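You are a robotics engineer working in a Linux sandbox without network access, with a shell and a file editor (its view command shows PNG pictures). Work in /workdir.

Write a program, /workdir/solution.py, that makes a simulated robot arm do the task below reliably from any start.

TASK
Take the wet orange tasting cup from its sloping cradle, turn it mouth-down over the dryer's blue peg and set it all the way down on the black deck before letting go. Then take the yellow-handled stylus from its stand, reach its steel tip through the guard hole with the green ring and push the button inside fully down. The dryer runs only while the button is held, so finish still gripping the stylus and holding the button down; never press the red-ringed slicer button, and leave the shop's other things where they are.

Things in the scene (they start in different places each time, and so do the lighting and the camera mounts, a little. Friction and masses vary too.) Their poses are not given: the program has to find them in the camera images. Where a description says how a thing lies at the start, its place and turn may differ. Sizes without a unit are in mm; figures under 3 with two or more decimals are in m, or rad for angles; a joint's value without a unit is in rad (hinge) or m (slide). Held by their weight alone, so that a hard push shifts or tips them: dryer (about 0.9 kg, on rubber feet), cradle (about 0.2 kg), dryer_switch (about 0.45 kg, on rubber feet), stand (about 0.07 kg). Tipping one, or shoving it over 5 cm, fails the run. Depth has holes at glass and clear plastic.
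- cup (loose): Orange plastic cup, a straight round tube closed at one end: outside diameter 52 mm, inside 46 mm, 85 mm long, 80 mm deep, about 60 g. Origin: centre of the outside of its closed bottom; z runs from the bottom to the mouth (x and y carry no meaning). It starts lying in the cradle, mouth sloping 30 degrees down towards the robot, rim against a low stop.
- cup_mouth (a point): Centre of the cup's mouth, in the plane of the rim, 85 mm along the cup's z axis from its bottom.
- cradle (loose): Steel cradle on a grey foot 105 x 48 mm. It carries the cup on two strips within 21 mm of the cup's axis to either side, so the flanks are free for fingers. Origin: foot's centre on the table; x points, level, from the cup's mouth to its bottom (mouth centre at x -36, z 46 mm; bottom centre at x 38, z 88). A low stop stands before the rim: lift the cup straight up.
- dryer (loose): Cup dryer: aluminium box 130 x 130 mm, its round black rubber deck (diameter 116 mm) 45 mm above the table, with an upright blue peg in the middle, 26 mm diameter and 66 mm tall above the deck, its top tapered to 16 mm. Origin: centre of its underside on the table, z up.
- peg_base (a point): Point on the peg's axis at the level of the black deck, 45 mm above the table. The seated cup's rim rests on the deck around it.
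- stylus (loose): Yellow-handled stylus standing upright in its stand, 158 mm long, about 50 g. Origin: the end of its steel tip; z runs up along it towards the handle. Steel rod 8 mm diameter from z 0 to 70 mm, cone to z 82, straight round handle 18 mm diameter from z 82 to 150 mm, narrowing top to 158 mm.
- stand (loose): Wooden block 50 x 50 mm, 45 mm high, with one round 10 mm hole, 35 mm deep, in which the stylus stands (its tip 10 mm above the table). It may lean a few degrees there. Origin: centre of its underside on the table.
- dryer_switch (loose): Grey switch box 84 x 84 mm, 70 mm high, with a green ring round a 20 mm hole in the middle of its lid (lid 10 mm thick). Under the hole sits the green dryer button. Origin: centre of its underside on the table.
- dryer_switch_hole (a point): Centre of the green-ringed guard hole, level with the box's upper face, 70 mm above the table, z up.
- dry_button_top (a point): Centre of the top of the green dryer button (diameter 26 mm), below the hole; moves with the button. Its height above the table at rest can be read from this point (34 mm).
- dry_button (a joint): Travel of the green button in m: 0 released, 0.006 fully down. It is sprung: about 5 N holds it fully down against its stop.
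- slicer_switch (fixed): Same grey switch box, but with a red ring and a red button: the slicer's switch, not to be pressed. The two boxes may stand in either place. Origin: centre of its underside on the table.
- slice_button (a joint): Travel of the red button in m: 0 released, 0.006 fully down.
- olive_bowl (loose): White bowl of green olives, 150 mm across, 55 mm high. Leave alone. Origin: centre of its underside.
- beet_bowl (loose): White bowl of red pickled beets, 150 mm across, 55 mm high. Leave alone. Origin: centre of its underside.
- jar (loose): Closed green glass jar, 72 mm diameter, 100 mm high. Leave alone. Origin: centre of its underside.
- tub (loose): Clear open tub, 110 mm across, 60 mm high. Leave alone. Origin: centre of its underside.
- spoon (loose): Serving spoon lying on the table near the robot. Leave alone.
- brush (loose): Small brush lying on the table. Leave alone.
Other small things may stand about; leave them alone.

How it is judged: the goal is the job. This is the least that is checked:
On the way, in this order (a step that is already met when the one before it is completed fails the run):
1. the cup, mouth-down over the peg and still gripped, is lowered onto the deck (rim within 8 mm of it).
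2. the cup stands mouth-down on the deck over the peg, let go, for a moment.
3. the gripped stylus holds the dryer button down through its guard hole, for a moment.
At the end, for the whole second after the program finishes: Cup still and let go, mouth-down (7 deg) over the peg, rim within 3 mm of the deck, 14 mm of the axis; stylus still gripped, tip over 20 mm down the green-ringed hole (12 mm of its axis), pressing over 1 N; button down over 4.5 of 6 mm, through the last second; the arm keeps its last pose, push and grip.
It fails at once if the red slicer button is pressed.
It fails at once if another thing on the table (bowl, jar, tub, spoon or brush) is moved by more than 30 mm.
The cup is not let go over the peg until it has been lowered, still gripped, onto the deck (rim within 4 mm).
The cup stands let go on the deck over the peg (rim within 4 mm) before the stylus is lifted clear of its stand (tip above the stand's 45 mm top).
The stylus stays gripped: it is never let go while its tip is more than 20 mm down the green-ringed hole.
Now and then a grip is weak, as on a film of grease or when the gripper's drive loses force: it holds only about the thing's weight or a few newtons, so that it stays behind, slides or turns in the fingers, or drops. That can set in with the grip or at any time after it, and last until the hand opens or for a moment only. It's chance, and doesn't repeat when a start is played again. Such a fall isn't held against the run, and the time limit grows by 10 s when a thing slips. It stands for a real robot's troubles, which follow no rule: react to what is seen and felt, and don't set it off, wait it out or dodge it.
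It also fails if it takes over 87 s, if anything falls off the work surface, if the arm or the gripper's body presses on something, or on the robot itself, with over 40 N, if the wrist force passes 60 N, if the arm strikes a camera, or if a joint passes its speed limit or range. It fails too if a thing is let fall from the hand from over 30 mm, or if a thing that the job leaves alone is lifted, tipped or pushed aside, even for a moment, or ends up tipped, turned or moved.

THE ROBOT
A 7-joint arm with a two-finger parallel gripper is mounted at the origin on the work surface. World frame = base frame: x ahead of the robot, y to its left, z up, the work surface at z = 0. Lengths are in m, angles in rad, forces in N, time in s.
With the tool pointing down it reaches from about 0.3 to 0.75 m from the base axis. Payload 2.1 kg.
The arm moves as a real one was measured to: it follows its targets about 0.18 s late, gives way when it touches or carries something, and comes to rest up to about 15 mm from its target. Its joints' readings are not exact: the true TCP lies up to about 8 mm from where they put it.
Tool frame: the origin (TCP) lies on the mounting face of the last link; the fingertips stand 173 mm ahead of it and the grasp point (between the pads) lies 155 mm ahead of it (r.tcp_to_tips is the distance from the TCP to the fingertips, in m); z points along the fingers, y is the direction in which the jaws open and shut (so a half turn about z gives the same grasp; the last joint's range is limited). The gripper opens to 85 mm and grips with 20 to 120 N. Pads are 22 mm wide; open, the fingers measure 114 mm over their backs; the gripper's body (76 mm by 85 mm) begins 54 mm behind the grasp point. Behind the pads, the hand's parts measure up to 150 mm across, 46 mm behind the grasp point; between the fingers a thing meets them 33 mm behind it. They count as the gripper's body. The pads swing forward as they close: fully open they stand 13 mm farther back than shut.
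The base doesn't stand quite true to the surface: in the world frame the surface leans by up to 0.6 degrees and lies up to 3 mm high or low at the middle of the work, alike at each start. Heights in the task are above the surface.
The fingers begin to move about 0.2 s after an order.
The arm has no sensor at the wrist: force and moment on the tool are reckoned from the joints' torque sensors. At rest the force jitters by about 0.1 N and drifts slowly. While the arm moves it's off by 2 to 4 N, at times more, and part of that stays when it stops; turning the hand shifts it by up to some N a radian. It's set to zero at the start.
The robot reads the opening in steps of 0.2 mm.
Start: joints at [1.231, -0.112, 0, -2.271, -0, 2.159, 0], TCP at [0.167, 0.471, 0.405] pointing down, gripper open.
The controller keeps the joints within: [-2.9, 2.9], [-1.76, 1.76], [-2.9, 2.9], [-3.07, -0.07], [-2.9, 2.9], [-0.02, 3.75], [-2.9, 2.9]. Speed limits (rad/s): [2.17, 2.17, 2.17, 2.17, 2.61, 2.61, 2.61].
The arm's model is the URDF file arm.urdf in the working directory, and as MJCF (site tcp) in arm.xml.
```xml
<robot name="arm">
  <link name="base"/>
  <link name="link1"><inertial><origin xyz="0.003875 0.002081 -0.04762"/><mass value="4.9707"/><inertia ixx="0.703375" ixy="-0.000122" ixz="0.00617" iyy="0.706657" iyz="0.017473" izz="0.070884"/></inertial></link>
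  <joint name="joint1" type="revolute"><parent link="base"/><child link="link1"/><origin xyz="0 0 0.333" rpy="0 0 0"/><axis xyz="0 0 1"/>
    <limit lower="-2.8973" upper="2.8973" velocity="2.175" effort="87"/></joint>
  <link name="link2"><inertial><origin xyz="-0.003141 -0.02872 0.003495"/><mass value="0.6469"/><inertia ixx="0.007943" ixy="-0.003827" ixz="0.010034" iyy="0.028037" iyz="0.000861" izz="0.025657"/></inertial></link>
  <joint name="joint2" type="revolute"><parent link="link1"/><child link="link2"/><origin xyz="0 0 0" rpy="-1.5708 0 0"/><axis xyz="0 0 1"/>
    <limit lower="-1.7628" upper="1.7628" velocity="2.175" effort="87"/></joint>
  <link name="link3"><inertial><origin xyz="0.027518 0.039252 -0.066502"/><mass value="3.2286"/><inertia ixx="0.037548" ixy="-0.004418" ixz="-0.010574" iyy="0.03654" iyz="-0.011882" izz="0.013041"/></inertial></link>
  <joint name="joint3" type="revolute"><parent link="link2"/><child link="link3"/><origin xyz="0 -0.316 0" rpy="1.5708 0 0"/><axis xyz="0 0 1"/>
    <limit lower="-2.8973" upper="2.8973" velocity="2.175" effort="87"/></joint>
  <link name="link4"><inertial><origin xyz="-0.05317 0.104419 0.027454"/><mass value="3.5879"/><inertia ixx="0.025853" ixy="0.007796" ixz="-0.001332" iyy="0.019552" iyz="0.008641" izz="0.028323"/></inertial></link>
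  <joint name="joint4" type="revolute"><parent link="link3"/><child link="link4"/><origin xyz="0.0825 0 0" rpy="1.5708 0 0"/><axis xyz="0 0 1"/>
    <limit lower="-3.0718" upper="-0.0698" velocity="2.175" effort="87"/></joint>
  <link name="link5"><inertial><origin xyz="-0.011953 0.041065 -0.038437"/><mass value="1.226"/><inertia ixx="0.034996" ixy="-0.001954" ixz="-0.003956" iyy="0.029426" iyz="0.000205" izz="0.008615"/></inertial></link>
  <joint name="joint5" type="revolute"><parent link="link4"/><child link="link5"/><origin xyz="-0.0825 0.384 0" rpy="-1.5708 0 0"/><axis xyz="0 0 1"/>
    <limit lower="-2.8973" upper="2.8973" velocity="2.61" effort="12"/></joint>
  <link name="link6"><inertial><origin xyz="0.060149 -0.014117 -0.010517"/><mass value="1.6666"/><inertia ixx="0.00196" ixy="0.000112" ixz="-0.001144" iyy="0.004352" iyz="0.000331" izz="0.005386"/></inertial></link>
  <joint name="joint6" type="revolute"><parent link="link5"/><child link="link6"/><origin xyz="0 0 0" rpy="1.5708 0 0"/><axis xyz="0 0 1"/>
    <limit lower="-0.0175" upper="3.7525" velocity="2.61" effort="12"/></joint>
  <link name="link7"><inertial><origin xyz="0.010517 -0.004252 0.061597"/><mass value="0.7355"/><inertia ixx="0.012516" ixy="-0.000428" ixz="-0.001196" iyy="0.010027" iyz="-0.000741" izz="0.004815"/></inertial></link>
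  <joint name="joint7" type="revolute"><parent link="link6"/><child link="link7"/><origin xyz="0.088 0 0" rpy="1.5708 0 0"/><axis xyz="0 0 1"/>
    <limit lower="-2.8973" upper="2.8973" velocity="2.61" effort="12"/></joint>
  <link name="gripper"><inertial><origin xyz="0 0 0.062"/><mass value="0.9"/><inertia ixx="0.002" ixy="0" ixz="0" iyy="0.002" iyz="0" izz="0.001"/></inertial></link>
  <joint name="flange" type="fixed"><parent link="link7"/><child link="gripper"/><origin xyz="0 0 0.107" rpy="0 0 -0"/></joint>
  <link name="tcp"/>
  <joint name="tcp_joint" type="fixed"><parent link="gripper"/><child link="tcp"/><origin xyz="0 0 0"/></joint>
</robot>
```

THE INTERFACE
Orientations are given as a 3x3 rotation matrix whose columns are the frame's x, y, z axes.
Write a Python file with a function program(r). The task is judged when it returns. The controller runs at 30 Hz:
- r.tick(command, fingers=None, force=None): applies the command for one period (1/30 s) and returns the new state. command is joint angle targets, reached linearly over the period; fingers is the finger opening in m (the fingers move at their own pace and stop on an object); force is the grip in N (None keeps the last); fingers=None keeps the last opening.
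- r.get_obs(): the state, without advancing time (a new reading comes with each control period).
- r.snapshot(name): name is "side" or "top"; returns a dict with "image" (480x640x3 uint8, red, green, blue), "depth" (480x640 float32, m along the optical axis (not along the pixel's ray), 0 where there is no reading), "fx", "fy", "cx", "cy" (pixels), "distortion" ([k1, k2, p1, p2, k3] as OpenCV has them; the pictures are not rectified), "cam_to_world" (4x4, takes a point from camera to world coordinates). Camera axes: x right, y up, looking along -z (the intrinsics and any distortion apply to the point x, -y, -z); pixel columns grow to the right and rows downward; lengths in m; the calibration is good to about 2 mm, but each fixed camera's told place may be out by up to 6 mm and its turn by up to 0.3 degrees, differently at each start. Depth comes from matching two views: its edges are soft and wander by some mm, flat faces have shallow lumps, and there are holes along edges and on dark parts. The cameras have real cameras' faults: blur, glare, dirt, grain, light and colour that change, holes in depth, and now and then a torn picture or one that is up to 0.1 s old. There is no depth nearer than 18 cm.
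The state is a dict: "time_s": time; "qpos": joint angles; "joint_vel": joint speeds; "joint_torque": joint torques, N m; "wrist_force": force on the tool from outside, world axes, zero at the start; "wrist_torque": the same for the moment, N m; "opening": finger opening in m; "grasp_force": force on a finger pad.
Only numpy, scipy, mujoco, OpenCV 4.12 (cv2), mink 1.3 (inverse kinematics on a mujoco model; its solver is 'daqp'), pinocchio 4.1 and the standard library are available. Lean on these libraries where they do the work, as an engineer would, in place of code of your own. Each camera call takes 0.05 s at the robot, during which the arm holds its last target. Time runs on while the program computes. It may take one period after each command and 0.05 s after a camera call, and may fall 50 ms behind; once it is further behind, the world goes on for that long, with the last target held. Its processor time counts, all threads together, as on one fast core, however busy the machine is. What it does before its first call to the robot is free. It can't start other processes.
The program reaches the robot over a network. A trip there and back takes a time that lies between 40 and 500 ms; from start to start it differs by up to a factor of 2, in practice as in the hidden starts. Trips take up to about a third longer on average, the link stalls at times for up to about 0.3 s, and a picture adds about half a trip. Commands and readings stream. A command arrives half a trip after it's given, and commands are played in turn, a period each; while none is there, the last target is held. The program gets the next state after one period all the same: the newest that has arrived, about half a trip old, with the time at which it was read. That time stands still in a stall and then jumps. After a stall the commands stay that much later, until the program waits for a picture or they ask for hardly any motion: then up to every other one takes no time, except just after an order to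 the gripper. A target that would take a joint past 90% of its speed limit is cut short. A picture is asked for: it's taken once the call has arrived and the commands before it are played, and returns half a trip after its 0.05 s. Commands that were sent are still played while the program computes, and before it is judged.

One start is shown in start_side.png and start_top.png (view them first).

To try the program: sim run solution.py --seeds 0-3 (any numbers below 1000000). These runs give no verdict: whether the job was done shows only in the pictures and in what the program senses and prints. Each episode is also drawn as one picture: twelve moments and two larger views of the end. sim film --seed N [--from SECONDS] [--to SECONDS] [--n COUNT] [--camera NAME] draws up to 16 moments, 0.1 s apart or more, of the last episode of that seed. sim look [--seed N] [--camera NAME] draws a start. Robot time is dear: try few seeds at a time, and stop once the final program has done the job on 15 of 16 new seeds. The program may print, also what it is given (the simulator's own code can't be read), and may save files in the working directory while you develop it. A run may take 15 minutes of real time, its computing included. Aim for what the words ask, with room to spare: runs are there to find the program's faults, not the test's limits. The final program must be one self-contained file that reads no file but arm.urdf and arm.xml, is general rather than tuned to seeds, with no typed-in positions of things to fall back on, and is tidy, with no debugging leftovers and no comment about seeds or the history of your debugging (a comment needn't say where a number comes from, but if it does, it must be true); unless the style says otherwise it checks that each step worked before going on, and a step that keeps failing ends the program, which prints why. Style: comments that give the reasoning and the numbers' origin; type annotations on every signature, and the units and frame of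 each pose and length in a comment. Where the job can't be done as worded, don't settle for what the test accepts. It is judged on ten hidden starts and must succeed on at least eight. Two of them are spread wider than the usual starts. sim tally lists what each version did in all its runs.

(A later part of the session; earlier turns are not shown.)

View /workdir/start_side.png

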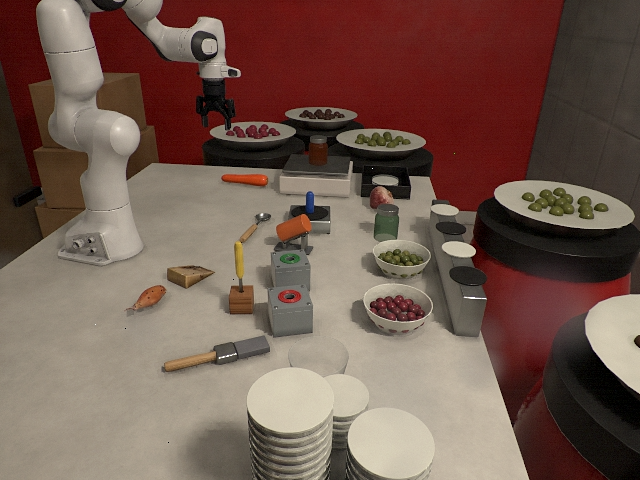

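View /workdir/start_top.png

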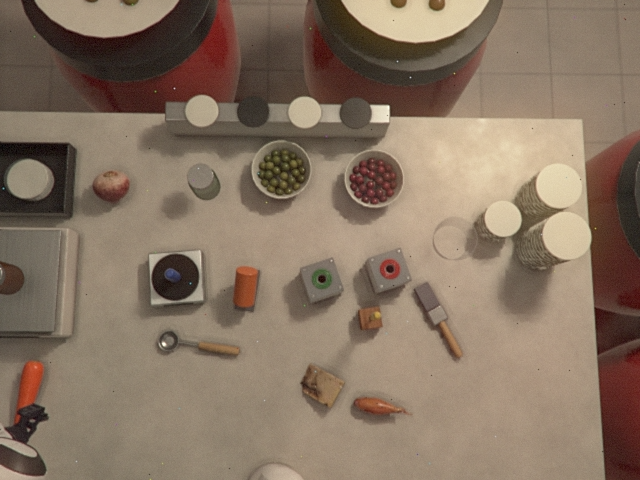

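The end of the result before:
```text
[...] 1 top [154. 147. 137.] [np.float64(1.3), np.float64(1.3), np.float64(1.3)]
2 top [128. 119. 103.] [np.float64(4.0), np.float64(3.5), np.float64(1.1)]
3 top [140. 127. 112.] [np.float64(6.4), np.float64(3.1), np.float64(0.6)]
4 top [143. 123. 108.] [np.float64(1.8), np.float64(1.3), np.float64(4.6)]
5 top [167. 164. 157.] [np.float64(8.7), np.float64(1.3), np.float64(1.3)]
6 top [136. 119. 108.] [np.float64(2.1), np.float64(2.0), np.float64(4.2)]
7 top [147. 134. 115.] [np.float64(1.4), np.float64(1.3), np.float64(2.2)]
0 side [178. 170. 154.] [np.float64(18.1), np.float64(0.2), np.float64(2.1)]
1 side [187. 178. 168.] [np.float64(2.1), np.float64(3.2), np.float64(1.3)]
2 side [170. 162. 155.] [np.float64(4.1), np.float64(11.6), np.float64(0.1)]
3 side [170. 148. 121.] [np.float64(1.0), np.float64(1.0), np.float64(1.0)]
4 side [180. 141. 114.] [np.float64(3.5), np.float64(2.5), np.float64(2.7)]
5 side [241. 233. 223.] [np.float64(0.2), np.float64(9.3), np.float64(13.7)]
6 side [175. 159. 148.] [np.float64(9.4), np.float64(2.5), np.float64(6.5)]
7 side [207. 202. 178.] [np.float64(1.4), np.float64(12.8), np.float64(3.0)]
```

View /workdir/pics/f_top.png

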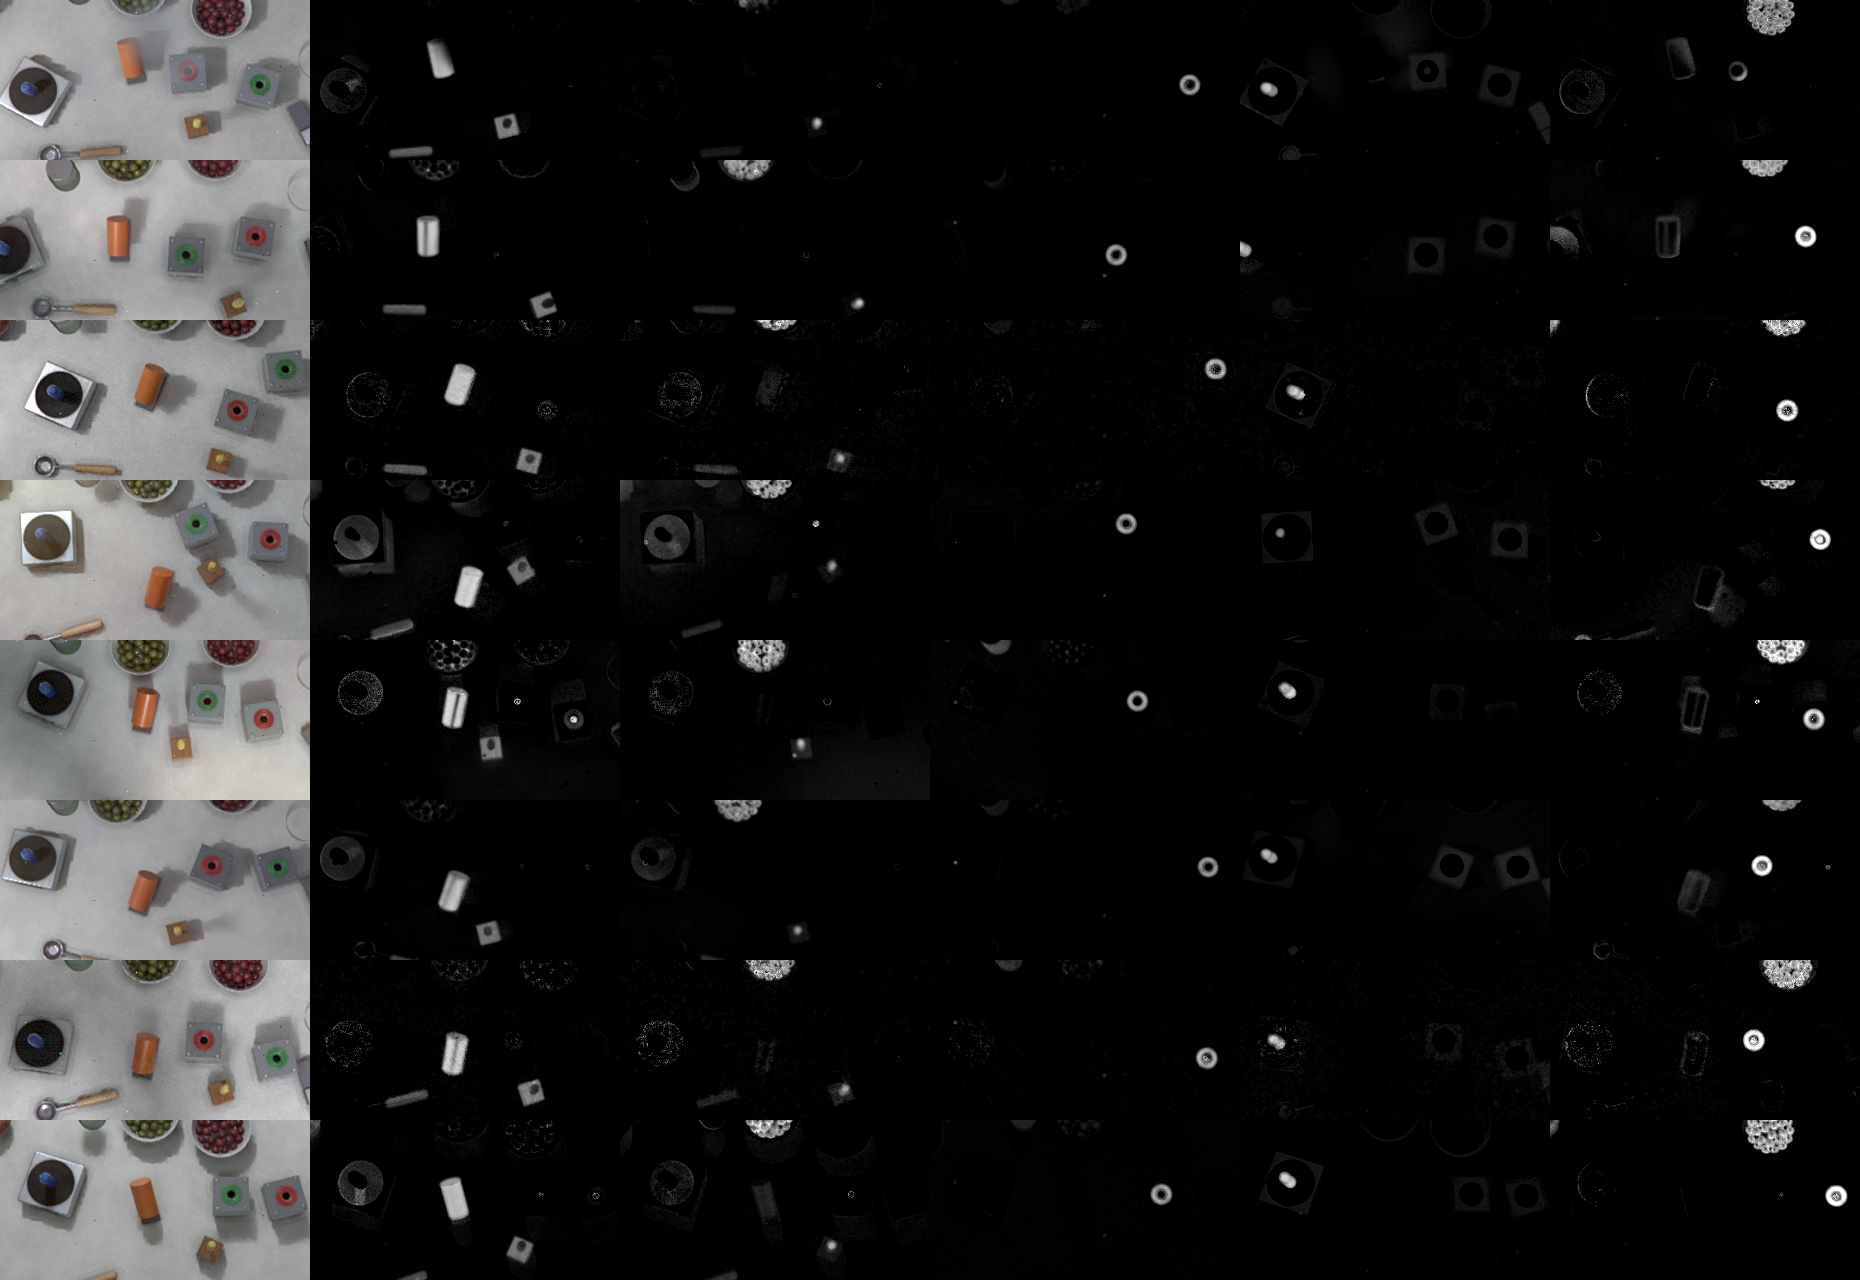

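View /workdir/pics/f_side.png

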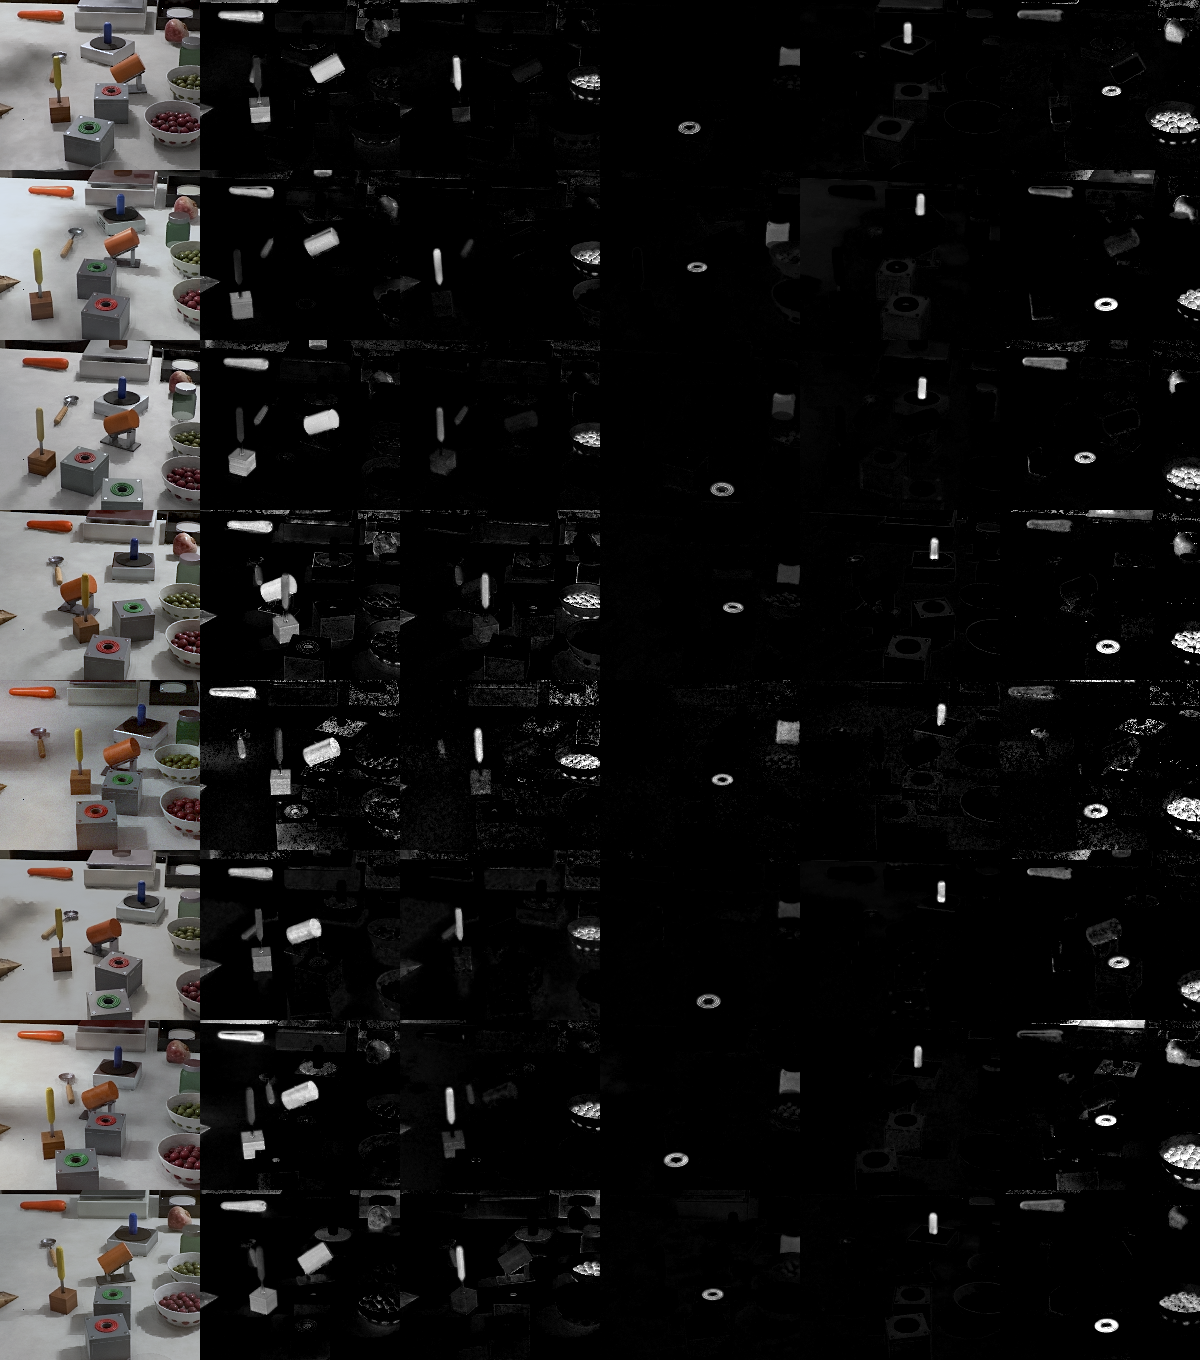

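```bash
cd /workdir; cat > dev/a_base.py <<'E'
"""Set the cup mouth-down on the dryer, then hold the dryer's button down with the stylus.

Units are m, rad, N and s. A pose is a 4x4 matrix from a thing's own frame to the TABLE frame,
unless its comment says otherwise. The table frame is the robot's base frame, shifted and levelled
so that the work surface is z = 0. A HAND frame has the tool frame's axes (z along the fingers,
y across the jaws) and its origin at the grasp point.

The cameras' told poses and the joint readings are each out by more than the 6 mm that the stylus
has to spare in its hole, so nothing is aimed from them alone:
  1. both cameras are levelled on the table and matched to each other on the things they both see;
  2. the fingertips are shown to both cameras, which ties the arm to that same frame;
  3. whatever is in the hand is measured again over its target, which also shows up a slip.
"""
from __future__ import annotations

from collections.abc import Callable, Iterator, Sequence
from dataclasses import dataclass, field
from functools import cached_property
from typing import Any

import cv2
import mink
import mujoco
import numpy as np
from scipy import ndimage
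from scipy.optimize import least_squares
from scipy.spatial.transform import Rotation

Array = np.ndarray
UP = np.array([0.0, 0.0, 1.0])


class StepFailed(Exception):
    """A step did not work; the message says why."""


# ---------------------------------------------------------------------------------- geometry

def pose_of(position: Sequence[float] | Array, rotation: Array | None = None) -> Array:
    """The pose with this origin (m) and 3x3 rotation, in the frame these are given in."""
    pose = np.eye(4)
    pose[:3, 3] = position
    if rotation is not None:
        pose[:3, :3] = rotation
    return pose


def apply(pose: Array, points: Sequence[float] | Array) -> Array:
    """Take points (..., 3; m) from the pose's own frame to its parent frame."""
    return np.asarray(points) @ pose[:3, :3].T + pose[:3, 3]


def turn(rotation_vector: Array) -> Array:
    """The 3x3 matrix of a rotation vector (rad)."""
    return cv2.Rodrigues(np.asarray(rotation_vector, float))[0]


def swing(start: Array, end: Array) -> Array:
    """The smallest rotation (3x3) that takes one direction to another."""
    return Rotation.align_vectors(end, start)[0].as_matrix()


def angle_between(a: Array, b: Array) -> float:
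    """The angle (rad) between two directions."""
    return float(np.arctan2(np.linalg.norm(np.cross(a, b)), a @ b))


def shifted(pose: Array, shift: Array) -> Array:
    """The pose moved by a shift (m) given in its parent frame."""
    return pose_of(shift) @ pose


def lathe(*profile: tuple[float, float]) -> Array:
    """Vertices (m) of the round body about z that has these (z, radius) pairs."""
    a = np.linspace(0, 2 * np.pi, 32, endpoint=False)
    return np.vstack([np.c_[r * np.cos(a), r * np.sin(a), np.full(a.size, z)] for z, r in profile])


def corners(box: Array) -> Array:
    """The eight corners (m) of a box given as [low corner, high corner]."""
    return np.array(np.meshgrid(*box.T)).reshape(3, -1).T


E
cat > dev/b_vision.py <<'E'
# ----------------------------------------------------------------------------------- cameras

# Opponent-colour signals of a white-balanced picture. Each is zero or less on grey and on the
# other things' colours. They are not divided by brightness, so a blurred edge stays where it is.
COLOURS: dict[str, Callable[[Array, Array, Array], Array]] = {
    "orange": lambda r, g, b: np.minimum(r - g, 2 * (g - b)),
    "yellow": lambda r, g, b: np.minimum(r, g) - b - 0.5 * np.abs(r - g),
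    "green": lambda r, g, b: g - (r + b) / 2,
    "red": lambda r, g, b: r - (g + b) / 2,
    "blue": lambda r, g, b: b - (r + g) / 2,
    "dark": lambda r, g, b: -(r + g + b) / 3,
}


def in_reach(points: Array) -> Array:
    """Which points (..., 3; m, table frame) lie over the ground ahead that the arm can work on."""
    radius = np.hypot(points[..., 0], points[..., 1])
    return (radius > 0.22) & (radius < 0.80) & (points[..., 0] > 0.1)


class Camera:
    """A fixed camera: its lens, and its pose (x right, y down, z ahead, as in OpenCV)."""

    def __init__(self, shot: dict[str, Any]) -> None:
        self.matrix = np.array([[shot["fx"], 0, shot["cx"]], [0, shot["fy"], shot["cy"]], [0, 0, 1]])
        self.distortion = np.asarray(shot["distortion"], float)
        self.pose = shot["cam_to_world"] @ np.diag([1.0, -1.0, -1.0, 1.0])
        rows, columns = np.indices(shot["depth"].shape, np.float32)
        flat = cv2.undistortPoints(np.dstack([columns, rows]).reshape(-1, 1, 2), self.matrix, self.distortion)
        self.rays = np.dstack([flat.reshape(*rows.shape, 2), np.ones_like(rows)])  # camera frame, z = 1

    def local(self, points: Array) -> Array:
        """Points (n, 3; m) from the table frame to the camera's."""
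        return (points - self.pose[:3, 3]) @ self.pose[:3, :3]

    def project(self, points: Array) -> Array:
        """Pixels (n, 2; column, row) of points (n, 3; m, table frame)."""
        zero = np.zeros(3)
        return cv2.projectPoints(self.local(points), zero, zero, self.matrix, self.distortion)[0][:, 0]

    def cloud(self, depth: Array) -> Array:
        """The point (m, table frame) behind each pixel; holes come out at the camera itself."""
        return apply(self.pose.astype(np.float32), self.rays * depth[..., None])

    def level(self, depth: Array) -> Array:
        """Move the pose so that the table seen is z = 0. Returns the rotation (3x3) that took."""
        points = self.cloud(depth)[::3, ::3].reshape(-1, 3).astype(float)
        points = points[in_reach(points) & (np.abs(points[:, 2]) < 0.03)]
        centre = points.mean(axis=0) * [1, 1, 0]
        terms = np.c_[points[:, :2] - centre[:2], np.ones(len(points))]
        plane = np.array([0.0, 0.0, np.median(points[:, 2])])
        for band in (0.012, 0.008, 0.005, 0.005):  # m; ends at twice the table's depth noise
            flat = np.abs(terms @ plane - points[:, 2]) < band
            plane = np.linalg.lstsq(terms[flat], points[flat, 2], rcond=None)[0]
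        rotation = swing(np.array([-plane[0], -plane[1], 1.0]), UP)
        self.pose = pose_of(centre, rotation) @ pose_of(-centre - plane[2] * UP) @ self.pose
        return rotation


class View:
    """One or more pictures of a still scene from one camera, merged and white-balanced."""

    def __init__(self, camera: Camera, shots: Sequence[dict[str, Any]]) -> None:
        self.camera = camera
        self.depth = merged_depth(shots)  # m along the optical axis, 0 in holes
        points = camera.cloud(self.depth[...])[::4, ::4]
        table = in_reach(points) & (np.abs(points[..., 2]) < 0.008)
        # The table is grey: dividing by it takes out the light's colour and the exposure.
        images = [s["image"] / np.median(s["image"][::4, ::4][table], axis=0).astype(np.float32) for s in shots]
        if len(images) == 3:  # the median, so that one torn picture does no harm
            a, b, c = images
            self.image = np.maximum(np.minimum(a, b), np.minimum(np.maximum(a, b), c))
        else:
            self.image = images[-1]
        self.covered = np.zeros(self.depth.shape, np.uint8)  # pixels where the hand is
        self._signals: dict[str, Array] = {}

    @cached_property
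    def points(self) -> Array:
        """The point (m, table frame) behind each pixel."""
        return self.camera.cloud(self.depth)

    @cached_property
    def nearest(self) -> Array:
        """The least depth (m) within two pixels, which bridges the holes along edges."""
        return cv2.erode(np.where(self.depth > 0, self.depth, np.float32(9)), np.ones((5, 5), np.uint8))

    def signal(self, colour: str) -> Array:
        """How much of a colour each pixel has, in units of the table's brightness."""
        if colour not in self._signals:
            self._signals[colour] = COLOURS[colour](*cv2.split(cv2.GaussianBlur(self.image, (0, 0), 0.6)))
        return self._signals[colour]

    def coloured(self, colour: str, purity: float) -> Array:
        """Points (n, 3; m, table frame) in reach whose colour signal is this share of their brightness."""
        r, g, b = cv2.split(self.image)
        brightness = np.maximum(np.maximum(r, g), b) + 0.1  # the 0.1 quiets grain in dark parts
        points = self.points[(self.signal(colour) > purity * brightness) & (self.depth > 0)]
        return points[in_reach(points)].astype(float)

    def cover(self, solids: Sequence[Array]) -> None:
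        """Mark the pixels of convex solids (vertices in m, table frame) as of no use for outlines."""
        for vertices in solids:
            hull = cv2.convexHull(self.camera.project(vertices).round().astype(np.int32))
            cv2.fillConvexPoly(self.covered, hull, 1)
        self.covered = cv2.dilate(self.covered, np.ones((5, 5), np.uint8))


def merged_depth(shots: Sequence[dict[str, Any]]) -> Array:
    """The mean of the pictures' depths (m) where they agree; 0 elsewhere."""
    stack = np.array([s["depth"] for s in shots])
    mean = stack.sum(axis=0) / np.maximum((stack > 0).sum(axis=0), 1).astype(np.float32)
    return np.where(stack.max(axis=0) - mean < 0.03, mean, np.float32(0))


# --------------------------------------------------------------------------- fitting outlines

@dataclass(frozen=True)
class Part:
    """A convex piece of a thing, all of one colour."""
    vertices: Array  # m, in the thing's frame
    colour: str  # a key of COLOURS, or "steel", which may be lighter or darker than its ground
    span: tuple[float, float] = (-1.0, 1.0)  # m along the thing's z: the stretch whose outline is free


@dataclass
class Edges:
    """Points of a model's outline in one view, and the picture's edges found across them."""
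    camera: Camera
    points: Array  # (n, 3) m, in the thing's frame
    normals: Array  # (n, 2) outward, in the picture
    found: Array  # (n, 2) pixels
    weight: Array  # (n,) 0 where no edge was found

    def misfit(self, pose: Array) -> Array:
        """How far (pixels) the outline at this pose lies outside each edge."""
        return ((self.camera.project(apply(pose, self.points)) - self.found) * self.normals).sum(axis=1)


def sample(image: Array, pixels: Array) -> Array:
    """The picture's values at pixels (..., 2; column, row), interpolated."""
    return ndimage.map_coordinates(image, [pixels[..., 1], pixels[..., 0]], order=1, mode="nearest")


def find_edges(view: View, part: Part, pose: Array, reach: float) -> Edges | None:
    """Look up to `reach` pixels to each side of the part's outline for the step in its colour."""
    camera = view.camera
    pixels = camera.project(apply(pose, part.vertices))
    hull = cv2.convexHull(pixels.astype(np.float32), returnPoints=False)[:, 0]
    hull = np.r_[hull, hull[0]]
    sides = np.diff(pixels[hull], axis=0)
    run = np.r_[0, np.cumsum(np.linalg.norm(sides, axis=1))]
    at = np.arange(0.5, run[-1], 1.5)  # pixels along the outline; closer ones would share their noise
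    points = np.column_stack([np.interp(at, run, c) for c in part.vertices[hull].T])
    normals = sides[np.searchsorted(run, at) - 1][:, ::-1] * [1, -1]
    normals /= np.linalg.norm(normals, axis=1, keepdims=True)
    placed = apply(pose, points)
    pixels = camera.project(placed)

    # Leave out what is hidden: by the hand, or by anything well nearer than the part's own bulk.
    free = (points[:, 2] >= part.span[0]) & (points[:, 2] <= part.span[1])
    free &= sample(view.covered, pixels) == 0
    free &= sample(view.nearest, pixels) > camera.local(placed)[:, 2] - 0.06
    if not free.any():
        return None
    points, normals, pixels = points[free], normals[free], pixels[free]

    offsets = np.arange(-reach - 0.75, reach + 0.76, 0.25)
    profile = sample(view.signal("dark" if part.colour == "steel" else part.colour),
                     pixels[:, None] + offsets[:, None] * normals[:, None])
    drop = profile[:, :-6] - profile[:, 6:]  # over 1.5 pixels, about the width of the lens's blur
    if part.colour == "steel":
        drop = np.abs(drop)
    offsets = offsets[3:-3]
    best = (drop * np.exp(-0.5 * (offsets / reach) ** 2)).argmax(axis=1)  # of two edges, the nearer
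    peak = drop[np.arange(len(best)), best]
    crest = np.clip(drop - 0.6 * peak[:, None], 0, None) * (np.abs(offsets - offsets[best, None]) <= 1.5)
    offset = (crest @ offsets) / (crest.sum(axis=1) + 1e-9)
    # A step under 2 % of the table's brightness is grain; faint ones count less than clear ones.
    weight = np.clip(peak / max(np.percentile(peak, 75), 0.04), 0, 1)
    weight *= (peak > 0.02) & (best > 0) & (best < len(offsets) - 1)
    return Edges(camera, points, normals, pixels + offset[:, None] * normals, weight)


@dataclass
class Fit:
    """A thing's fitted pose, and how much of its outline the pictures bear out."""
    pose: Array
    hits: int  # outline points with an edge within a pixel
    share: float  # these, as a share of the outline that is in sight


def nudged(pose: Array, frame: Array, step: Array) -> Array:
    """The pose after a shift (m) and turn (rad) along and about the axes of another pose, `frame`."""
    return frame @ pose_of(step[:3], turn(step[3:])) @ np.linalg.inv(frame) @ pose


def fit_outline(views: Sequence[View], parts: Sequence[Part], guess: Array, frame: Array,
                doubt: Sequence[float], reaches: Sequence[float] = (5, 3, 2, 2)) -> Fit:
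    """Move a thing from its guessed pose until its outline lies on the pictures' edges.

    `doubt` is how far the guess may be out along (m) and about (rad) the axes of the pose `frame`;
    0 holds that freedom fixed. `reaches` are the search widths (pixels) of the rounds.
    """
    basis = np.diag(doubt)[:, np.nonzero(doubt)[0]]
    x = np.zeros(basis.shape[1])
    pose, edges = guess, []

    def residuals(x: Array) -> Array:
        trial = nudged(guess, frame, basis @ x)
        # Edges count as good to a pixel each: neighbours share their errors of blur and shading.
        return np.concatenate([e.misfit(trial) * e.weight for e in edges] + [x])

    for reach in reaches:
        edges = [e for v in views for p in parts if (e := find_edges(v, p, pose, reach))]
        if not edges:
            return Fit(guess, 0, 0.0)
        x = least_squares(residuals, x, loss=edge_loss(len(x), reach / 4), max_nfev=6).x
        pose = nudged(guess, frame, basis @ x)
    hit = np.concatenate([(np.abs(e.misfit(pose)) < 1) & (e.weight > 0.3) for e in edges])
    return Fit(pose, int(hit.sum()), float(hit.mean()))


def edge_loss(priors: int, scale: float) -> Callable[[Array], Array]:
    """Cauchy's loss, for false edges, on all residuals but the last `priors`, which stay squares."""
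    def loss(squares: Array) -> Array:
        grown = 1 + squares / scale ** 2
        rho = np.array([scale ** 2 * np.log(grown), 1 / grown, np.zeros_like(grown)])
        rho[0, -priors:], rho[1, -priors:] = squares[-priors:], 1.0
        return rho
    return loss


E
cat > dev/t1.py <<'E'
exec(open('dev/a_base.py').read()+open('dev/b_vision.py').read())
import pickle,time
np.set_printoptions(precision=1,suppress=True,linewidth=200)
def draw(view,parts,pose,half=24,k=6,c=None):
    u=view.camera.project(apply(pose,np.vstack([p.vertices for p in parts]).mean(0)[None] if c is None else np.array([c])))[0]; c0=np.clip(np.round(u).astype(int)-half,0,[640-2*half,480-2*half])
    im=cv2.resize(np.clip(view.image[c0[1]:c0[1]+2*half,c0[0]:c0[0]+2*half,::-1]*170,0,255).astype(np.uint8),None,fx=k,fy=k,interpolation=cv2.INTER_CUBIC)
    for p in parts:
        e=find_edges(view,p,pose,2)
        if e is None: continue
        for a in view.camera.project(apply(pose,e.points)): cv2.circle(im,tuple(((a-c0+.5)*k).astype(int)),1,(255,255,255),-1)
        for a,w in zip(e.found,e.weight):
            if w>.3: cv2.circle(im,tuple(((a-c0+.5)*k).astype(int)),1,(255,0,255),-1)
    return im
if __name__=='__main__':
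  rows=[]
  for i in range(8):
    d=pickle.load(open(f'data/s{i}.pkl','rb')); t=time.process_time()
    V=[]
    for n in('top','side'):
        c=Camera(d[n][0]); c.level(merged_depth(d[n])); V.append(View(c,d[n]))
    t1=time.process_time()-t
    row=[]
    for col,z,parts in (('green',.07,[Part(lathe((0,.023)),'green')]),('blue',.045,[Part(lathe((0,.013),(.058,.013),(.066,.008)),'blue')]),('blue',.045,[Part(lathe((0,.058)),'dark')])):
        P=V[0].coloured(col,.17); P=P[(P[:,2]>.06)&(P[:,2]<(.08 if col=='green' else .12))]; c=np.median(P,0); c[2]=z
        o=[]
        for v in V:
            f=fit_outline([v],parts,pose_of(c),pose_of(c),[.02,.02,0,0,0,0],(7,4,2,2)); e=find_edges(v,parts[0],f.pose,2)
            o.append(f.pose[:2,3]); print(f'{f.share:.2f} {np.median(e.misfit(f.pose)):.2f}',end=' ')
            row.append(draw(v,parts,f.pose,30,4))
        print((o[1]-o[0])*1e3,end=' | ')
    print(round(t1,2),round(time.process_time()-t,2))
    rows.append(np.hstack(row))
  cv2.imwrite('pics/t1.png',np.vstack(rows[:5]))
E
OMP_NUM_THREADS=1 python dev/t1.py
```

View /workdir/pics/t1.png

```text
1.00 -0.44 1.00 -0.52 [-1.5 -0.5] | 1.00 0.37 0.97 0.20 [-3.  -0.5] | 1.00 0.02 1.00 -0.20 [-2.5 -8.2] | 0.16 0.33
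1.00 -0.53 1.00 -0.48 [ 2.9 -9.9] | 1.00 0.34 1.00 0.16 [  3.5 -12.7] | 1.00 -0.25 0.56 -0.70 [  5.2 -24.1] | 0.14 0.31
1.00 -0.51 1.00 -0.43 [1.6 4.2] | 1.00 0.27 1.00 0.34 [2.7 2.9] | 1.00 0.13 0.98 -0.31 [ 3.2 -2.6] | 0.13 0.3
1.00 -0.50 0.97 -0.51 [ 4.1 13. ] | 0.78 0.62 0.95 0.00 [ 6.4 18.8] | 1.00 0.17 0.75 -0.35 [5.7 6. ] | 0.13 0.3
1.00 -0.47 0.97 -0.46 [ 0.8 -1.3] | 1.00 0.30 0.74 0.39 [ 0.2 -3.7] | 1.00 0.13 0.32 -0.96 [ -3.4 -10.3] | 0.12 0.29
1.00 -0.58 0.95 -0.51 [-0.5 -2.2] | 0.97 0.41 0.95 0.41 [-4.4 -3. ] | 1.00 0.01 1.00 -0.24 [-4.2 -9.4] | 0.14 0.3
1.00 -0.50 1.00 -0.65 [0.7 9.6] | 1.00 0.35 0.92 0.07 [ 2.8 11.6] | 0.98 0.03 0.46 -0.68 [-1.3 -0.1] | 0.15 0.38
1.00 -0.55 0.94 -0.42 [-3.9  5.3] | 1.00 0.29 1.00 0.08 [-4.   5.9] | 1.00 0.13 0.71 -0.65 [-2.5 -4.5] | 0.15 0.34
```

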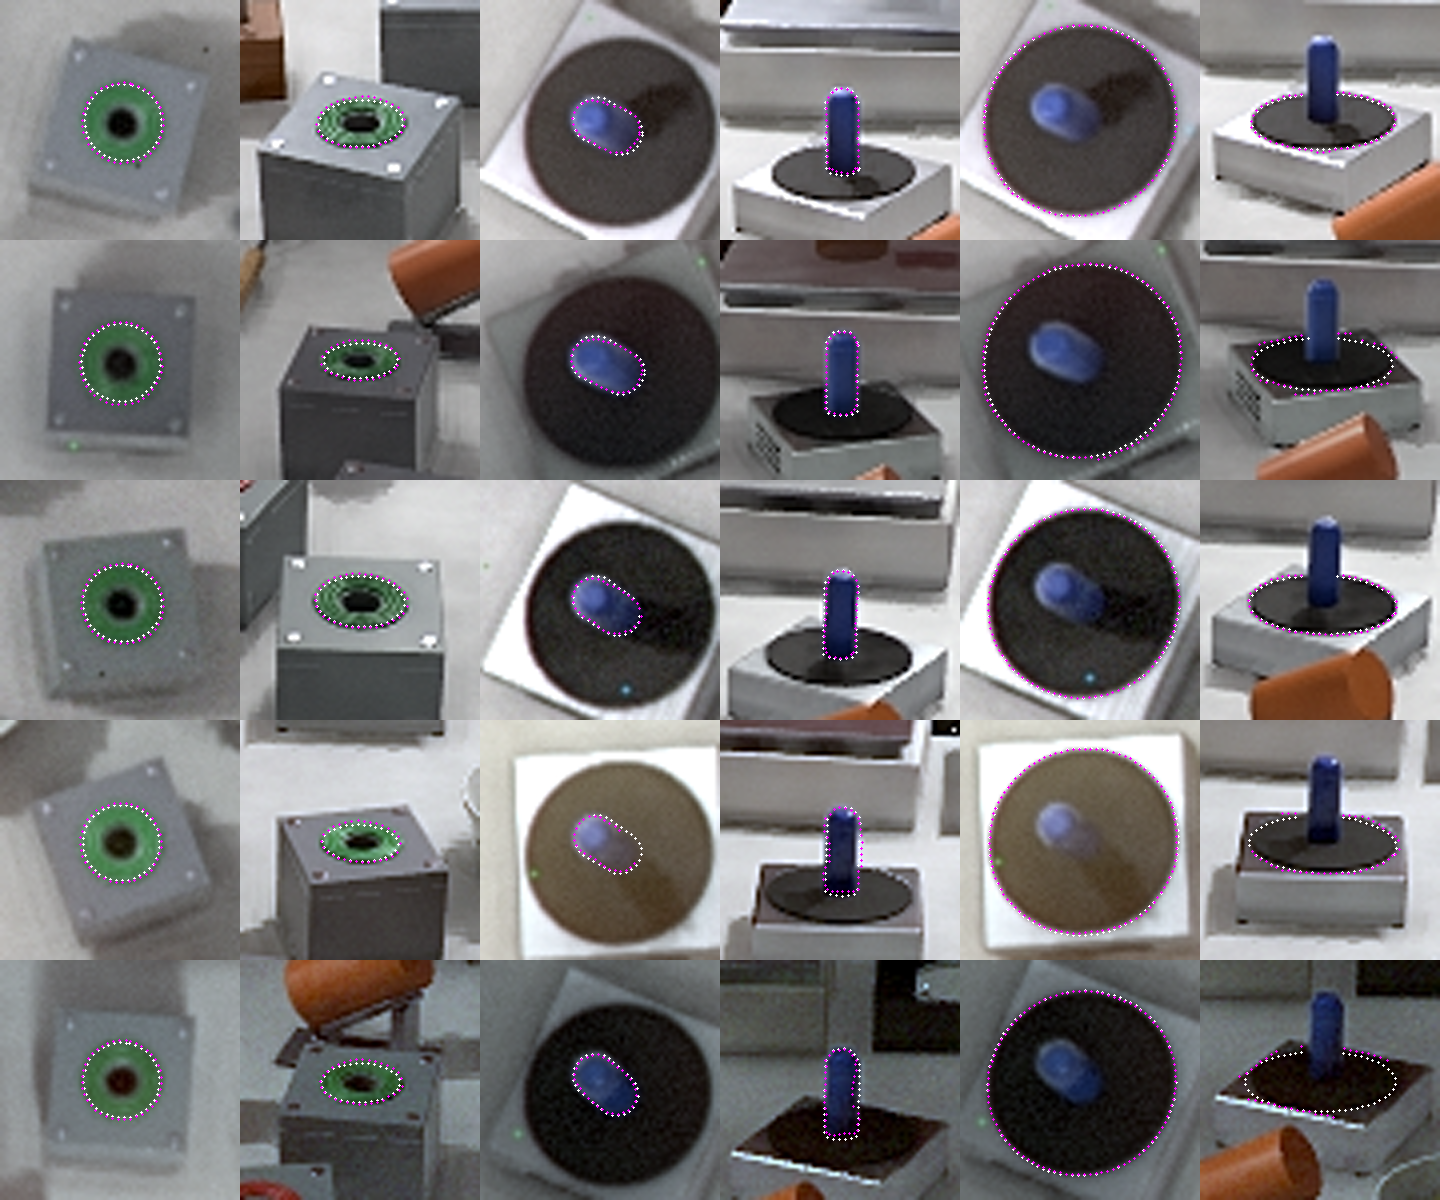

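```bash
cd /workdir; cat > dev/c_things.py <<'E'
# ------------------------------------------------------------------------------------ things
# Sizes (m) are the task's, except where a comment says they were measured in pictures.

DECK_HEIGHT, PEG_HEIGHT = 0.045, 0.066
LID_HEIGHT, BUTTON_HEIGHT, BUTTON_TRAVEL = 0.070, 0.034, 0.006
STAND_HEIGHT, STAND_FLOOR = 0.045, 0.010
RING_RADIUS = 0.024  # measured in pictures

# These three have their origin on the axis, at the level of the deck or the lid; z is up.
DECK = Part(lathe((0, 0.058)), "dark")
PEG = Part(lathe((0, 0.013), (PEG_HEIGHT - 0.008, 0.013), (PEG_HEIGHT, 0.008)), "blue")
RINGS = {colour: Part(lathe((0, RING_RADIUS)), colour) for colour in ("green", "red")}


@dataclass(frozen=True)
class Thing:
    """A round thing to be carried. Both have the same kind of frame here: the origin is the centre
    of the end that goes down first (the cup's mouth, the stylus's tip), and z runs up the axis."""
    name: str
    parts: tuple[Part, ...]  # the first is the coloured cylinder that is gripped
    radius: float  # m, of that cylinder
    stretch: tuple[float, float]  # m along z that it covers
    purity: float  # share of a pixel's brightness that its colour reaches
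    grip_at: float  # m along z
    grip_force: float  # N
    weight: float  # N

    @property
    def middle(self) -> Array:
        """The centre (m, thing's frame) of the coloured cylinder."""
        return np.mean(self.stretch) * UP


# The cup is gripped 22 mm from its closed end: whatever the hand's lean, its edge then lies at most
# hypot(22, 26) = 34 mm behind that point, and the hand leaves 38 (see grasps()).
CUP = Thing("cup", (Part(lathe((0, 0.026), (0.085, 0.026)), "orange"),),
            radius=0.026, stretch=(0.0, 0.085), purity=0.25, grip_at=0.063, grip_force=60.0, weight=0.6)
# The stylus is gripped so that the whole 37 mm of the pads lie on the straight handle.
STYLUS = Thing("stylus", (Part(lathe((0.070, 0.004), (0.082, 0.009), (0.150, 0.009), (0.158, 0.005)), "yellow"),
                          Part(lathe((0, 0.004), (0.070, 0.004)), "steel", (0.002, 0.064))),
               radius=0.009, stretch=(0.076, 0.158), purity=0.22, grip_at=0.127, grip_force=80.0, weight=0.5)


@dataclass
class Scene:
    """What the first survey found."""
    cameras: dict[str, Camera]
    lean: Array  # 3x3 rotation from the robot's base frame to the table frame
    views: list[View]  # top and side, before anything was touched
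    peg: Array  # m, table frame: the peg's axis at the deck
    hole: Array  # m, table frame: the centre of the green-ringed hole


def densest(points: Array, radius: float, what: str) -> Array:
    """The points (n, 3; m) of the thickest crowd, seen from above, that is `radius` (m) wide."""
    if len(points) < 8:
        raise StepFailed(f"the {what} is not in sight")
    tree = cKDTree(points[:, :2])
    seeds = points[::1 + len(points) // 300, :2]
    centre = seeds[tree.query_ball_point(seeds, radius, return_length=True).argmax()]
    for _ in range(2):
        crowd = points[tree.query_ball_point(centre, 1.3 * radius)]
        centre = crowd[:, :2].mean(axis=0)
    return crowd


def between(points: Array, low: float, high: float) -> Array:
    """The points (n, 3; m, table frame) between two heights (m)."""
    return points[(points[:, 2] > low) & (points[:, 2] < high)]


def find_ring(views: Sequence[View], colour: str) -> Array:
    """The centre (m, table frame) of a switch's ring, as the top camera has it."""
    # The colour must lie on a flat lid, which rules out the green jar and the red beets.
    top = views[0].points[::2, ::2].reshape(-1, 3)
    lids = between(top[in_reach(top)], LID_HEIGHT - 0.007, LID_HEIGHT + 0.007)
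    points = between(np.vstack([v.coloured(colour, 0.12) for v in views]), LID_HEIGHT - 0.008, LID_HEIGHT + 0.008)
    around = cKDTree(lids[:, :2]).query_ball_point(points[:, :2], 0.04, return_length=True)
    crowd = densest(points[around > 0.5 * around.max(initial=0)], RING_RADIUS, f"{colour} ring")
    return fit_flat(views[0], RINGS[colour], crowd, LID_HEIGHT, f"{colour} ring")


def find_peg(views: Sequence[View]) -> Array:
    """The peg's foot (m, table frame), from the deck's edge in the top view."""
    blue = between(np.vstack([v.coloured("blue", 0.2) for v in views]), DECK_HEIGHT + 0.035, DECK_HEIGHT + 0.075)
    return fit_flat(views[0], DECK, densest(blue, 0.02, "blue peg"), DECK_HEIGHT, "dryer's deck")


def fit_flat(view: View, disc: Part, near: Array, height: float, what: str) -> Array:
    """The centre (m, table frame) of a level disc at a known height (m), close to the points `near`."""
    guess = pose_of([*near[:, :2].mean(axis=0), height])
    fit = fit_outline([view], [disc], guess, guess, [0.02, 0.02, 0, 0, 0, 0], (8, 5, 3, 2))
    if fit.share < 0.5:
        raise StepFailed(f"the {what} has no clear outline")
    return fit.pose[:3, 3]


def survey(shots: dict[str, list[dict[str, Any]]]) -> Scene:
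    """Put both cameras into the table frame, and find the peg and the green hole."""
    cameras = {name: Camera(taken[0]) for name, taken in shots.items()}
    leans = [cameras[name].level(merged_depth(taken)) for name, taken in shots.items()]
    views = [View(cameras[name], taken) for name, taken in shots.items()]
    peg, hole, slicer = find_peg(views), find_ring(views, "green"), find_ring(views, "red")
    if np.linalg.norm(hole - slicer) < 0.07:  # the boxes are 84 mm wide
        raise StepFailed("the green ring cannot be told from the red one")

    # Levelling leaves a camera free to slide and turn on the table. Move the side camera until it
    # sees the peg and the rings where the top camera does.
    marks = [Part(part.vertices + at, part.colour)
             for part, at in ((PEG, peg), (RINGS["green"], hole), (RINGS["red"], slicer))]
    fit = fit_outline(views[1:], marks, np.eye(4), pose_of(hole), [0.01, 0.01, 0, 0, 0, 0.006], (7, 4, 2, 2))
    if fit.share < 0.5:
        raise StepFailed("the two cameras do not agree on the peg and the rings")
    cameras["side"].pose = np.linalg.inv(fit.pose) @ cameras["side"].pose
    views[1] = View(cameras["side"], shots["side"])
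    return Scene(cameras, Rotation.from_matrix(leans).mean().as_matrix(), views, peg, hole)


E
sed -i 's/^from scipy.spatial.transform import Rotation/from scipy.spatial import cKDTree\nfrom scipy.spatial.transform import Rotation/' dev/a_base.py
cat > dev/t2.py <<'E'
exec(open('dev/t1.py').read().split("if __name__")[0]+open('dev/c_things.py').read())
import sys; sys.path.insert(0,'dev')
from ex1 import fk
TIPS=Part(np.array([[sx*.011,sy*y,z] for z,y in ((.0184,.0075),(.014,.0125),(-.019,.013)) for sx in (-1,1) for sy in (-1,1)]),'dark',(-.012,1))
rows=[]
for i,f in enumerate(('0.33774','0.33709')):
    t=time.process_time(); S=survey(pickle.load(open(f'data/s{i}.pkl','rb'))); print(S.peg*1e3,S.hole*1e3,Rotation.from_matrix(S.lean).as_rotvec()*1e3,time.process_time()-t)
    log,snaps=pickle.load(open(f'data/ex1_{f}.pkl','rb')); r0=[];r1=[]
    for n,o,t,s in snaps[1:]:
        if o['opening']>.01: continue
        p,R=fk(o['qpos']); H=pose_of([0,0,0],S.lean)@pose_of(p,R); H=shifted(H,[0,0,-.003])
        V=[View(S.cameras['top'],[t]),View(S.cameras['side'],[s])]
        tilt=R[2,2]>-.9
        if tilt and abs(R[2,2])>.6: F=fit_outline(V,[TIPS],H,pose_of(H[:3,3]),[.01,.01,.01,0,0,0],(7,4,2,2)); y=F.pose[1,3]-H[1,3]
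        else:
            H2=shifted(H,[0,y if n>105 else 0,0]); F=fit_outline(V[1:],[TIPS],H2,pose_of(H[:3,3]),[.01,0,.01,0,0,0],(7,4,2,2))
        print(n,p,(F.pose-H)[:3,3]*1e3,F.hits,F.share)
        r0.append(draw(V[0],[TIPS],F.pose,18,8)); r1.append(draw(V[1],[TIPS],F.pose,18,8))
    rows+=[np.hstack(r0),np.hstack(r1)]
cv2.imwrite('pics/t2.png',np.vstack(rows))
for i in range(2,8):
    S=survey(pickle.load(open(f'data/s{i}.pkl','rb'))); print(S.peg*1e3,S.hole*1e3,Rotation.from_matrix(S.lean).as_rotvec()*1e3)
E
OMP_NUM_THREADS=1 python dev/t2.py
```

View /workdir/pics/t2.png

```text
[519.8 276.8  45. ] [ 537.6 -266.2   70. ] [-10.6  -3.1   0. ] 0.375159704
105 [0.4 0.2 0.2] [-2.8  0.  -4.5] 9 0.45
195 [0.5 0.1 0.2] [-4.2 -3.7 -3.7] 30 0.6666666666666666
321 [0.5 0.3 0.2] [-2.4 -3.7 -5.1] 10 0.5263157894736842
426 [ 0.5 -0.1  0.2] [ -5.6  -0.  -10.9] 31 0.6739130434782609
516 [ 0.5 -0.1  0.2] [-3.2 -0.  -4.6] 16 0.64
[523.1 329.2  45. ] [515.9 -98.9  70. ] [-12.2  -2.1   0. ] 0.4089964530000001
105 [0.4 0.2 0.2] [-3.2  0.  -1.5] 7 0.35
195 [0.5 0.1 0.2] [-8.   4.5 -6.9] 26 0.6046511627906976
321 [0.5 0.3 0.2] [-6.5  4.5 -4.1] 11 0.5789473684210527
426 [ 0.5 -0.1  0.2] [ -8.4   7.2 -10.6] 30 0.6818181818181818
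516 [ 0.5 -0.1  0.2] [-6.7  7.2 -4.2] 17 0.68
[558.8 242.   45. ] [ 615.7 -299.9   70. ] [-10.8   2.5   0. ]
[580.4 241.8  45. ] [ 614.5 -121.6   70. ] [-5.2 -0.8  0. ]
[645.4 230.7  45. ] [ 609.2 -153.    70. ] [-11.   -1.8   0. ]
[601.7 274.8  45. ] [ 572.7 -322.9   70. ] [-10.8   0.4   0. ]
[551.6 246.9  45. ] [ 523.8 -313.8   70. ] [-7.8  2.6  0. ]
[589.5 255.5  45. ] [ 569.3 -180.5   70. ] [-9.5  1.4  0. ]
```

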